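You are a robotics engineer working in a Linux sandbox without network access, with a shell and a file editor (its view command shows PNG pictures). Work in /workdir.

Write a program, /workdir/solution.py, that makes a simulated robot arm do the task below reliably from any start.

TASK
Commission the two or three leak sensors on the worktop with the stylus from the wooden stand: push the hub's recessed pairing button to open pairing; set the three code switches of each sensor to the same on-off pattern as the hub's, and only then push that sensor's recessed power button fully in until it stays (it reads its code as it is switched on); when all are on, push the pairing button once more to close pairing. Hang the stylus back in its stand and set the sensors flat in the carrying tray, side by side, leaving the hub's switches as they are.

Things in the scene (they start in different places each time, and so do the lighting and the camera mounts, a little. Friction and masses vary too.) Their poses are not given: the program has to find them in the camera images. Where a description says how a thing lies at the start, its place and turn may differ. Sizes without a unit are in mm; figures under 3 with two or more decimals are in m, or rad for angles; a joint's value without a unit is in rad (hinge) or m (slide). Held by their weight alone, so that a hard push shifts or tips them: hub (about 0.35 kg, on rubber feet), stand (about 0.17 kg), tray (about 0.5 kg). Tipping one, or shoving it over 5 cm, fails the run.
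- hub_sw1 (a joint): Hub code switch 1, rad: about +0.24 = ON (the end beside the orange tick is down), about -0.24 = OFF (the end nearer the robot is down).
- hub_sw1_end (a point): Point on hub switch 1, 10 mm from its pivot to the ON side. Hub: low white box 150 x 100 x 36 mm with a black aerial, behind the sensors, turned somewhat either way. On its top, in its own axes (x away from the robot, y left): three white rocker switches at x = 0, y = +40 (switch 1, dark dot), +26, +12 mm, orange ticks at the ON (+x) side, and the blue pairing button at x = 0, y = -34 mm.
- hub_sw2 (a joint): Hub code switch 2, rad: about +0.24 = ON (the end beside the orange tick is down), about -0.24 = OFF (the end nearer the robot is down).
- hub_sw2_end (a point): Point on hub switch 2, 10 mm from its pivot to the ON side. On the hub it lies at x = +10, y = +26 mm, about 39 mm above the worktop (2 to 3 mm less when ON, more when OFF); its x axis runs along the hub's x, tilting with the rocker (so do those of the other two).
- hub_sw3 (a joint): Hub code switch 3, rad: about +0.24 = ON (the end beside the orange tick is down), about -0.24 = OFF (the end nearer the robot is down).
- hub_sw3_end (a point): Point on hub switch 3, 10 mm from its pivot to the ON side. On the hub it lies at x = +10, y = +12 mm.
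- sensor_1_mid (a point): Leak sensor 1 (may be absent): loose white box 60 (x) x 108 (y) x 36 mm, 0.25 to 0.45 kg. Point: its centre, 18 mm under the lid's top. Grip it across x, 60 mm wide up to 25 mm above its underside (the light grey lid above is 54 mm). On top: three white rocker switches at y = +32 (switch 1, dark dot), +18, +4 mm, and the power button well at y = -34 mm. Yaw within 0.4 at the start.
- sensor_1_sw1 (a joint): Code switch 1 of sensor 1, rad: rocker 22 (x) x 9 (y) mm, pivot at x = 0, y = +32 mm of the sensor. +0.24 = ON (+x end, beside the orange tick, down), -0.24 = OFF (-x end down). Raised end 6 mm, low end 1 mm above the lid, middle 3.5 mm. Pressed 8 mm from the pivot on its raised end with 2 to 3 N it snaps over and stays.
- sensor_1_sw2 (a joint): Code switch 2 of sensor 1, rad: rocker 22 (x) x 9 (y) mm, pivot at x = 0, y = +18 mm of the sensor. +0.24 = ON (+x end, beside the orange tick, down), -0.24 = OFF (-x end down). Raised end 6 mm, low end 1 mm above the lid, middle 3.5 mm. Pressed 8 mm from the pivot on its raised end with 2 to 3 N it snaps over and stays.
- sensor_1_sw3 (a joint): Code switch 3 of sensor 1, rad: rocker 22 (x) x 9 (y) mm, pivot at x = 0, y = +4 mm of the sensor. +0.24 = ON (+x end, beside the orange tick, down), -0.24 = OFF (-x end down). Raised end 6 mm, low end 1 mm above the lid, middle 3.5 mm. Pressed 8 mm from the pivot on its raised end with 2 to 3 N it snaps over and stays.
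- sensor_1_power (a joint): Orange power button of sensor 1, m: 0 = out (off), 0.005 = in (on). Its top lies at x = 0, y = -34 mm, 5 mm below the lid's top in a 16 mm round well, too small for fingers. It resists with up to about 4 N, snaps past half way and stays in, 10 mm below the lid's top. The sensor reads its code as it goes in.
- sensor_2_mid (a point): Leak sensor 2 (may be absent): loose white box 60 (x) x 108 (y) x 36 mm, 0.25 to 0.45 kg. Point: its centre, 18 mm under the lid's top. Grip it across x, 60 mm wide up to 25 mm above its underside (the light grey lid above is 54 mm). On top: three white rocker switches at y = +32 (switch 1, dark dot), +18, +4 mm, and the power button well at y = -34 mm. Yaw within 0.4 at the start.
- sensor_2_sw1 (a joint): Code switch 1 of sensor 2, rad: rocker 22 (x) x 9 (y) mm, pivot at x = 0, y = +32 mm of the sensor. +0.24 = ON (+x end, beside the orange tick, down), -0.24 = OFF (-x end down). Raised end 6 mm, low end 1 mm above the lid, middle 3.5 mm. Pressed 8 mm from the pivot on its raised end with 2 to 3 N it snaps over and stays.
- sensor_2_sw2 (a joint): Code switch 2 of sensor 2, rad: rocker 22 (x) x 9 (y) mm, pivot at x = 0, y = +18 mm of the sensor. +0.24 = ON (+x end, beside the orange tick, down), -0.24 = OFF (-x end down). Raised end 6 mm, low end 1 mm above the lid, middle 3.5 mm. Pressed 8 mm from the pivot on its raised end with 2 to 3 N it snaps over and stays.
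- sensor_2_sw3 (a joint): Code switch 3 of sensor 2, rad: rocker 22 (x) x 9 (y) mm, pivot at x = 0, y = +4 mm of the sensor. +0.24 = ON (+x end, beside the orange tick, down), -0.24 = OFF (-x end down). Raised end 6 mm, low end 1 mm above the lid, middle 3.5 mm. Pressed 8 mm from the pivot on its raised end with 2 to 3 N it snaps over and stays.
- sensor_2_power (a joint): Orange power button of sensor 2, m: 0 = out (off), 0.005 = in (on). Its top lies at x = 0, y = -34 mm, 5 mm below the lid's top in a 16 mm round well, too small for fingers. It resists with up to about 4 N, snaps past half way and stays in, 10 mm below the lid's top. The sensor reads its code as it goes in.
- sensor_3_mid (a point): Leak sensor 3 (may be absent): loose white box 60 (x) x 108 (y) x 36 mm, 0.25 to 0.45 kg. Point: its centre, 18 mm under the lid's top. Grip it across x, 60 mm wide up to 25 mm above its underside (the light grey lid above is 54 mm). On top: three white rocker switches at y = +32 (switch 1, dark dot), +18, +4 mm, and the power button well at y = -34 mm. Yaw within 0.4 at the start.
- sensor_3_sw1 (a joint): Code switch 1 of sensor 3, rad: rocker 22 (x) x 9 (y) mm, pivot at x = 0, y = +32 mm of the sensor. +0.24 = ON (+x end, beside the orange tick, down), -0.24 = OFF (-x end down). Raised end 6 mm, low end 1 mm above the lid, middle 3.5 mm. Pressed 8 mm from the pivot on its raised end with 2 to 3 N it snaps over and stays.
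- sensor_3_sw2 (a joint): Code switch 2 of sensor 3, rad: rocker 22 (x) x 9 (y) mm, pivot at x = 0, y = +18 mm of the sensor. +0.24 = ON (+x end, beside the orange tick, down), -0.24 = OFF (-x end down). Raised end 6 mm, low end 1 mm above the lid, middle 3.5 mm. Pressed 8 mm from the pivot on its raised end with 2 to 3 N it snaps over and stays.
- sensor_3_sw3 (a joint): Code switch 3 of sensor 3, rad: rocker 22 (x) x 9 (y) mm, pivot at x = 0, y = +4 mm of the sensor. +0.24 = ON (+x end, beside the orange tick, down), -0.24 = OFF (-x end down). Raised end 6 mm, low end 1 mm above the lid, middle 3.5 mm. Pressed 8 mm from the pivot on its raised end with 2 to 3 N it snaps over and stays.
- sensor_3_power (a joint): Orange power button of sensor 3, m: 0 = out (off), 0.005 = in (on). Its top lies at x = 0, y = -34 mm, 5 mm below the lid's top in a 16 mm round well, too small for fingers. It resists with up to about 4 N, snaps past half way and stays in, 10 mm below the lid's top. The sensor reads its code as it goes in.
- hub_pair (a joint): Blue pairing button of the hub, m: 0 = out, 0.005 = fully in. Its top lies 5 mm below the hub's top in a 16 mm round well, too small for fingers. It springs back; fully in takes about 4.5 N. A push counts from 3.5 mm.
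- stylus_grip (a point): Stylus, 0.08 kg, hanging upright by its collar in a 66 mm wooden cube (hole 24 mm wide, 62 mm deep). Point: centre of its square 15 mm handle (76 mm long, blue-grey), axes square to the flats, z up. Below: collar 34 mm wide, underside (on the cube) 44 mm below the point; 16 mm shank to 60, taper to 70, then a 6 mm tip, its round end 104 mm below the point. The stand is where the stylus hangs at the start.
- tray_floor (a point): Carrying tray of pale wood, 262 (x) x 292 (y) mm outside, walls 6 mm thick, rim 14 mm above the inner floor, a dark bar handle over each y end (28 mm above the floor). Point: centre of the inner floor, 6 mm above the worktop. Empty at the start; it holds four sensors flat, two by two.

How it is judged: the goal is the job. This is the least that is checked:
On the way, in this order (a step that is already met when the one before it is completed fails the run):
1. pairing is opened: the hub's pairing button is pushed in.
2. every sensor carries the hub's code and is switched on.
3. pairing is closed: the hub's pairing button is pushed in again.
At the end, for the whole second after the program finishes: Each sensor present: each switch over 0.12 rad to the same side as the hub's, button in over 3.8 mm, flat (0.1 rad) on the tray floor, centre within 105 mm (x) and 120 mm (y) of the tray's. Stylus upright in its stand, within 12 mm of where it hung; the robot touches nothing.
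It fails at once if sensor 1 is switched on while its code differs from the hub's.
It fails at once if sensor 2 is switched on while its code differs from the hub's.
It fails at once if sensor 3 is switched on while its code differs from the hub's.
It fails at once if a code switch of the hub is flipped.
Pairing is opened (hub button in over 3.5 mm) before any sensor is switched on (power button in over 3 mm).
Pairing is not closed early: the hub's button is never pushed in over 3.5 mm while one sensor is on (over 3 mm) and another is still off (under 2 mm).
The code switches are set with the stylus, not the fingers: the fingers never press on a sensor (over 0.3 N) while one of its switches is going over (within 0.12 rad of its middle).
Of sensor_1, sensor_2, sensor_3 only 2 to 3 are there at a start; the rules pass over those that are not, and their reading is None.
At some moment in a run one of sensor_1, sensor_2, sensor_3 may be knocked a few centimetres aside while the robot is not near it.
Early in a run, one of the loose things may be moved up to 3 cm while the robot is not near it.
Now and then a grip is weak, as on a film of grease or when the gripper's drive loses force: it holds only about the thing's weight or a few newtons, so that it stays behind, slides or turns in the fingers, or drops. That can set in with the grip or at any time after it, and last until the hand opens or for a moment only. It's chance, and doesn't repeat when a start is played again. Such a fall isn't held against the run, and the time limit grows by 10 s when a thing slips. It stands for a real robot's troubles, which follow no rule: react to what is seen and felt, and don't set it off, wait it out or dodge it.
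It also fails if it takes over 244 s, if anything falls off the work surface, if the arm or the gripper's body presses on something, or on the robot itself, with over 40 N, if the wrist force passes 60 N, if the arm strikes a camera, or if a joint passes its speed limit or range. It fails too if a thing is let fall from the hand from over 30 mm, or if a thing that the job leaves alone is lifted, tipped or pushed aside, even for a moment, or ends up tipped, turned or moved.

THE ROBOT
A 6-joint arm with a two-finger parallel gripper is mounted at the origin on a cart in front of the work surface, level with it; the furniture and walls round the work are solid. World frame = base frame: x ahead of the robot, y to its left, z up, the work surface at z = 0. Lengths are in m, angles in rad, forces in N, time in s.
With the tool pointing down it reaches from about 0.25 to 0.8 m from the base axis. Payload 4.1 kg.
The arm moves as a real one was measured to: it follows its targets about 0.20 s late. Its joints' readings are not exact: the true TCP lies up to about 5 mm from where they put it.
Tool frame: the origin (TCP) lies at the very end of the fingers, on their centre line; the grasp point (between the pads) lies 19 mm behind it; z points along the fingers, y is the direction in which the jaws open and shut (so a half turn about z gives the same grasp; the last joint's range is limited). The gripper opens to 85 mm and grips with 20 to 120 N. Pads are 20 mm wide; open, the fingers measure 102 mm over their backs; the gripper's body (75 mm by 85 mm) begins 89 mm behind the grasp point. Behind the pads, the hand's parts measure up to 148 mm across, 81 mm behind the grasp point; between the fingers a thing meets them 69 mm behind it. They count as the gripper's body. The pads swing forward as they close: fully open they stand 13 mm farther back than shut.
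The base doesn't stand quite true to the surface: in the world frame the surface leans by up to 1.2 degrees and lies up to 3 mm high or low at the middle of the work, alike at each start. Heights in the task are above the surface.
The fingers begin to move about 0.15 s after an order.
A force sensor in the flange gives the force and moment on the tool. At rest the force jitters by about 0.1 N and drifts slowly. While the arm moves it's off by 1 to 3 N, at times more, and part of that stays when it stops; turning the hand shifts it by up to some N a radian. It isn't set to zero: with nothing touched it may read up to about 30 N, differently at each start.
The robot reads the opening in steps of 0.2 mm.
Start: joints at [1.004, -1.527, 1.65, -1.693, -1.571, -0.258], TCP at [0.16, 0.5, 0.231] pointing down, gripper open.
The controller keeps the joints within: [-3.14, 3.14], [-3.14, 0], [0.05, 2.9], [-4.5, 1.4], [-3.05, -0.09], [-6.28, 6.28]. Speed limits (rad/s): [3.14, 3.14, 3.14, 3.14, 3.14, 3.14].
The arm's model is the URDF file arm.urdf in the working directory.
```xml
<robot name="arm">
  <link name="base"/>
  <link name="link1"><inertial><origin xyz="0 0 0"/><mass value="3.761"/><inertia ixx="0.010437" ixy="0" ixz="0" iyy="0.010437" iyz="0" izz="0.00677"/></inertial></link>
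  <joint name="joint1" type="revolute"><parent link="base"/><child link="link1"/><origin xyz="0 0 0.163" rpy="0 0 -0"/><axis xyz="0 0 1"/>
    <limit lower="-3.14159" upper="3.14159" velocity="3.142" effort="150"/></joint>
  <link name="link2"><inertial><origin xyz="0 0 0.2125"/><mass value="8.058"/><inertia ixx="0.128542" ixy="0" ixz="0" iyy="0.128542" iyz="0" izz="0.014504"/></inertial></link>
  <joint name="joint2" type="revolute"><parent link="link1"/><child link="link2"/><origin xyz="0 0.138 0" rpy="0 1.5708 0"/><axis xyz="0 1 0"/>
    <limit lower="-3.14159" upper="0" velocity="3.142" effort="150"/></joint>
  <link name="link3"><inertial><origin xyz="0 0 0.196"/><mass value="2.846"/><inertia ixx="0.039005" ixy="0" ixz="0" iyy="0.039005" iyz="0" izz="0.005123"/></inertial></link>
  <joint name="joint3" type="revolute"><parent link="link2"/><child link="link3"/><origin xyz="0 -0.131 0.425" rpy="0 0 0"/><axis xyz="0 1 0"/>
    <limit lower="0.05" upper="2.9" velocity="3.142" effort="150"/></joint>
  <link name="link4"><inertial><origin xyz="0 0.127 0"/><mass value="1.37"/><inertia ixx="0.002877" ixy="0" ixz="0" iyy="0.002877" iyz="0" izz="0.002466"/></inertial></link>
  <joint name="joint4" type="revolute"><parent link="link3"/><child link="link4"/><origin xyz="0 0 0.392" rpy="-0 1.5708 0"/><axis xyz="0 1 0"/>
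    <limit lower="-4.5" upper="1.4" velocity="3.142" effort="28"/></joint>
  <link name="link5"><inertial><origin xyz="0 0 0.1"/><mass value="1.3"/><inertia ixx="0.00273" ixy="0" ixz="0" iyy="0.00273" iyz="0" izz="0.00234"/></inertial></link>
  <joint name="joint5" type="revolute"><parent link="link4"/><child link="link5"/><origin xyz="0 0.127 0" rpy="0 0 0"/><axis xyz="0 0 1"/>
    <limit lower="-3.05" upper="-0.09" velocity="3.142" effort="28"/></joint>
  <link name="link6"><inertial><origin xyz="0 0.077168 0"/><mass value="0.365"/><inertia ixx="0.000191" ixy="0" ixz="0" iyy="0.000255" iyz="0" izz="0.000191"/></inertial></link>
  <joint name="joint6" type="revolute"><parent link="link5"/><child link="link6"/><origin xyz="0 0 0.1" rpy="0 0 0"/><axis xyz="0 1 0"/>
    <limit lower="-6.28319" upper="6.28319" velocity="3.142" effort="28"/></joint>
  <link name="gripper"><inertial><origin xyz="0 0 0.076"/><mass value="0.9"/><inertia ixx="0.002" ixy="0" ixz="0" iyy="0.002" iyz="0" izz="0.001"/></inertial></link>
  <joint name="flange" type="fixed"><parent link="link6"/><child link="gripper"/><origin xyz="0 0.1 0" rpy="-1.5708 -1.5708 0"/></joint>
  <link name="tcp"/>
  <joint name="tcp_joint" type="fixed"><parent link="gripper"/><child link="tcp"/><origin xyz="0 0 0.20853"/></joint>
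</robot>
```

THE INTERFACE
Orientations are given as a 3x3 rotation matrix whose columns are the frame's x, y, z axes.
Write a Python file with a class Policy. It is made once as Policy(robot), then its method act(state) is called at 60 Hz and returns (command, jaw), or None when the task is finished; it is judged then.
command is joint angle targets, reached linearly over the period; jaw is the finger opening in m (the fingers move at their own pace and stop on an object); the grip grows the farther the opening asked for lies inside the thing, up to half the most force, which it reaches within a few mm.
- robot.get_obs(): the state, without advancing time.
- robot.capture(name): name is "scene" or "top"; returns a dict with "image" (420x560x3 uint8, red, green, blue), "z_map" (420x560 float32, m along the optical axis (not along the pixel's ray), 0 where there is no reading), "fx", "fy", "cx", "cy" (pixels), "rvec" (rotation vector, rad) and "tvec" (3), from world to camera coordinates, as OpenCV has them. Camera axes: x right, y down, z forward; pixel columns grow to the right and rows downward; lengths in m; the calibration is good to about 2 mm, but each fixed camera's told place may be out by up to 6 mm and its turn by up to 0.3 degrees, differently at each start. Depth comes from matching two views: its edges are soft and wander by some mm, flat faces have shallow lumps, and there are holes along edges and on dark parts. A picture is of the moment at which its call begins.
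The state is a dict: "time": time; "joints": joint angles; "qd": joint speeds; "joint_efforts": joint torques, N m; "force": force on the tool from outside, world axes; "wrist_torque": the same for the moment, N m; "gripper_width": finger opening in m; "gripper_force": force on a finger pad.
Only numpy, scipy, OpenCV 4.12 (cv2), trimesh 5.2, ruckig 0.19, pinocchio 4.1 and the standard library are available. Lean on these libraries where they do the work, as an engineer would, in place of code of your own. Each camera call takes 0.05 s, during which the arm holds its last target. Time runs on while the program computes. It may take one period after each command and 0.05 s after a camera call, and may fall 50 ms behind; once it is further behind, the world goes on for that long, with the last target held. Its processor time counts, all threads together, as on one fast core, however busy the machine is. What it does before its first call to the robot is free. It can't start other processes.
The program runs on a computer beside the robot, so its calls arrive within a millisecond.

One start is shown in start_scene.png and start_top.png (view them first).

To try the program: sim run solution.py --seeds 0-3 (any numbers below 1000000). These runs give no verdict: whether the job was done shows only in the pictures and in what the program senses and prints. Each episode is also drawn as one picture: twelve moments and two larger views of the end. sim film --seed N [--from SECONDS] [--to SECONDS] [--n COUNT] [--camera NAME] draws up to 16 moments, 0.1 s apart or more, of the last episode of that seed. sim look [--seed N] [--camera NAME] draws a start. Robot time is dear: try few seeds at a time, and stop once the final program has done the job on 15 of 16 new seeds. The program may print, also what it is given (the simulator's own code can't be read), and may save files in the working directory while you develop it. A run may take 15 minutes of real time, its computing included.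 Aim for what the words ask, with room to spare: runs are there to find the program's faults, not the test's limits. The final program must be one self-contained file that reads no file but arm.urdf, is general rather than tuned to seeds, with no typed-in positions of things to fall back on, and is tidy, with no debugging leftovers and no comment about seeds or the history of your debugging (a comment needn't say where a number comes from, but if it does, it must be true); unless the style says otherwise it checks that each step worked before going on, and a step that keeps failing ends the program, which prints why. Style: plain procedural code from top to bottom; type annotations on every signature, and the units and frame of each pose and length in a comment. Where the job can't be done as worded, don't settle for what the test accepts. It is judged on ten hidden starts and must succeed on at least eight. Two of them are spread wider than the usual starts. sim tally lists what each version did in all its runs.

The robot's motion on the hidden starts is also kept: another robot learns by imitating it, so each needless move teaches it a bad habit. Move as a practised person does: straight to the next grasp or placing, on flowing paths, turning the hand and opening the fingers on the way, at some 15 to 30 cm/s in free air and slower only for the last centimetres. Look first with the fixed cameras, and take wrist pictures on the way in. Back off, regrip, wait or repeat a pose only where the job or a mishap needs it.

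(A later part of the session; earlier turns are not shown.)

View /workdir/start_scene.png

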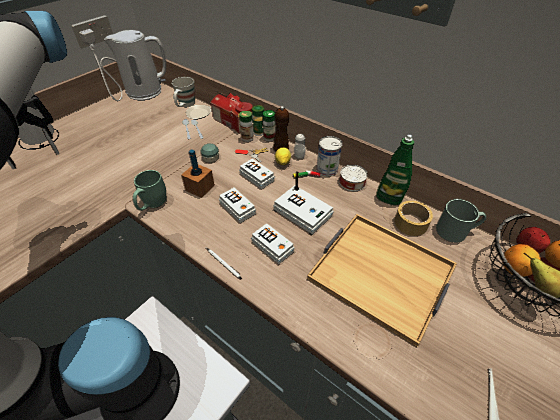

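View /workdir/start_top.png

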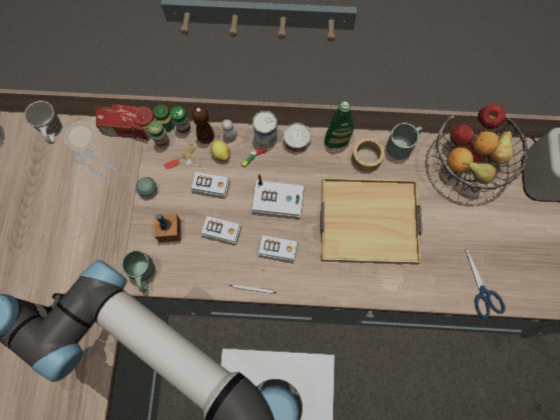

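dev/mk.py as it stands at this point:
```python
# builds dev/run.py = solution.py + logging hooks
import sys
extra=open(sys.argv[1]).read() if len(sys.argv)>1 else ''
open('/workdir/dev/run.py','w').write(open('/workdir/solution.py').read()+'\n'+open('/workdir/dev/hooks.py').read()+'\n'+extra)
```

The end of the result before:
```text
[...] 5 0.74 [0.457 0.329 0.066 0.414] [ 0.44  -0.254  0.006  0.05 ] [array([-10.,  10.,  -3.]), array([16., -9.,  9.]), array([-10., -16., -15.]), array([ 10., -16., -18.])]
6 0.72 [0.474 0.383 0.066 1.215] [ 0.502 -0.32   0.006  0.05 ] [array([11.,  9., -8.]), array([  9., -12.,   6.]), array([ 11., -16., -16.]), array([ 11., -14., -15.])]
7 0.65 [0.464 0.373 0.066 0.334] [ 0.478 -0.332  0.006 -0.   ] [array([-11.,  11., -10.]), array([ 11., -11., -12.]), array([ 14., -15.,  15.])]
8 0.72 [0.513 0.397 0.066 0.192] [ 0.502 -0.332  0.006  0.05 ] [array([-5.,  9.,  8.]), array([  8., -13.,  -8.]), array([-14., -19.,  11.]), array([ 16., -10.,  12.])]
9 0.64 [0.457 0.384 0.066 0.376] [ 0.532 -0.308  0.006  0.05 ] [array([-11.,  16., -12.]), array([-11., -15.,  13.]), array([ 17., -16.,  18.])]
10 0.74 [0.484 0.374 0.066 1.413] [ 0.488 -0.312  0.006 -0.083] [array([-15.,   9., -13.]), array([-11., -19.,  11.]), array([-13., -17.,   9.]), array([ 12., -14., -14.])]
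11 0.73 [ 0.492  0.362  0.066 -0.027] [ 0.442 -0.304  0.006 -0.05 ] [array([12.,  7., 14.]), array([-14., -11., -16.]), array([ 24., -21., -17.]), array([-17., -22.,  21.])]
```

```bash
cd /workdir; python dev/mk.py; time sim run dev/run.py --seeds 0-1
```

```text
seed 0: ran (19.77 s, 0.86 s of it while the program computed)
  peaks (forces smoothed over 0.04 s; joint_speed as a share of its limit): {'wrist_N': 14.96, 'joint_speed': 0.22}
  printed:
    cam half diff [-2.3  0.5] stand [464.1 414.1  66.   -2. ] tray [ 490.2 -368.     6.    -2.9]
    the hub [ 601.7 -111.9   36.   -14.2] [-15.3  16.6  17.4]
    sensor 1 [446.4  80.1  36.  -25.7] [ 14.9 -18.1  18.2]
    sensor 2 [539.7 200.8  36.  -10.8] [-16.4 -21.7 -15.2]
    sensor 3 [446.3 256.2  36.    2.2] [ 18.6 -18.6 -20.6]
    2.5 stand True True 0.9 [2.  5.1 1.5]
    4.7 stylus True [0.75] tool [ -0.3  -8.3 -74.4] d [-0.2 -8.5 -0. ] pitch 0.0
    7.4 stylus False [0.58, 0.56] tool [ -8.5  -8.3 -78.9] d [-8.2  0.  -4.5] pitch 0.6
    the stylus has slipped; taking it afresh
    10.2 stylus False [0.78, 0.77] tool [  1.4  -8.3 -74.4] d [ 9.9 -0.   4.5] pitch -2.3
    10.8 stylus True [0.74] tool [ -0.   -8.3 -74.4] d [-1.4 -0.  -0. ] pitch 1.1
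    10.8 stand False True 0.86 [ 2.8 -2.1 -0.7]
    12.3 lower True z 6.1 F 6.0 w 14.5
    13.4 stand True True 0.89 [ 0.1  0.5 -0.6]
    15.6 stylus True [0.75] tool [ -0.5  -8.  -74.2] d [-0.4 -8.1 -0. ] pitch 0.4
    stopped: the stylus is not to be seen in the hand
    log 24219
seed 1: ran (45.32 s, 0.88 s of it while the program computed)
  peaks (forces smoothed over 0.04 s; joint_speed as a share of its limit): {'wrist_N': 22.06, 'joint_speed': 0.37}
  printed:
    cam half diff [ 3.3 -3.5] stand [507.3 404.3  66.   -7.6] tray [ 532. -308.    6.   -0.]
    the hub [556.9 -45.1  36.  -17.6] [13.8 11.5 14.9]
    sensor 1 [633.5 202.   36.  -15.8] [ 14.  -16.5 -20.1]
    sensor 2 [463.5 249.2  36.   18.7] [-15.9 -13.5  13.6]
    2.5 stand True True 0.91 [-0.1  1.4 -2.3]
    4.8 stylus True [0.78] tool [  0.6  -1.3 -74.3] d [ 0.8 -1.5 -0. ] pitch 0.1
    7.2 stylus True [0.58] tool [ -2.5  -1.3 -74.3] d [-3.1  0.1  0. ] pitch -0.0
    8.7 push the hub [  0. -34. -10.] excess -1.2 drop 1.2
    10.5 stylus True [0.67] tool [ -0.8  -1.3 -73.1] d [ 2.2 -0.9  0. ] pitch -0.5
    11.5 push sensor 1 [ 7.5 18.   1.7] excess 0.6 drop 3.0
    12.5 push sensor 1 [7.5 4.  1.7] excess 0.4 drop 2.4
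    13.3 stylus True [0.56] tool [ -1.8  -0.5 -73.5] d [-1.4  1.2  0. ] pitch -0.4
    13.3 read sensor 1 [9.8 6.5 3.2]
    14.5 push sensor 1 [  0. -34. -10.] excess 2.8 drop 0.7
    15.9 stylus True [0.7] tool [ -0.4  -1.8 -76.4] d [-0.8  0.8  0. ] pitch 1.6
    17.0 push sensor 2 [ 7.5 32.   1.7] excess -2.0 drop 2.7
    18.1 push sensor 2 [ 7.5 18.   1.7] excess -1.2 drop 2.8
    19.0 stylus True [0.82] tool [ -0.2  -1.7 -74.8] d [ 1.6 -0.7 -0. ] pitch 0.1
    19.0 read sensor 2 [7.  6.2 5.1]
    20.3 push sensor 2 [  0. -34. -10.] excess 2.2 drop 0.6
    22.1 stylus True [0.58] tool [ -1.1  -3.1 -77. ] d [-2.6 -0.3  0. ] pitch -0.2
    23.8 push the hub [  0. -34. -10.] excess -3.9 drop 0.8
    26.3 stylus True [0.78] tool [ -1.5  -0.7 -73.1] d [ 1.3 -0.2  0. ] pitch 0.8
    26.3 stand False True 0.87 [-0.2 -0.8 -0.7]
    27.7 lower True z 7.0 F 15.8 w 13.7
    31.1 lower False z 1.6 F 0.2 w 76.0
    34.7 lower True z 6.3 F 18.0 w 56.1
    37.4 follow sensor 1 True [0.13, 0.78] [-29.   40.1   0.2]
    38.8 lower False z 1.5 F 0.4 w 76.0
    42.9 lower True z 7.1 F 19.4 w 56.1
    log 91243
seed 0 drawn, picture: /workdir/pics/film_16_0.png
seed 1 drawn, picture: /workdir/pics/film_16_1.png
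2 run

real	1m8.095s
user	0m0.015s
sys	0m0.007s
```

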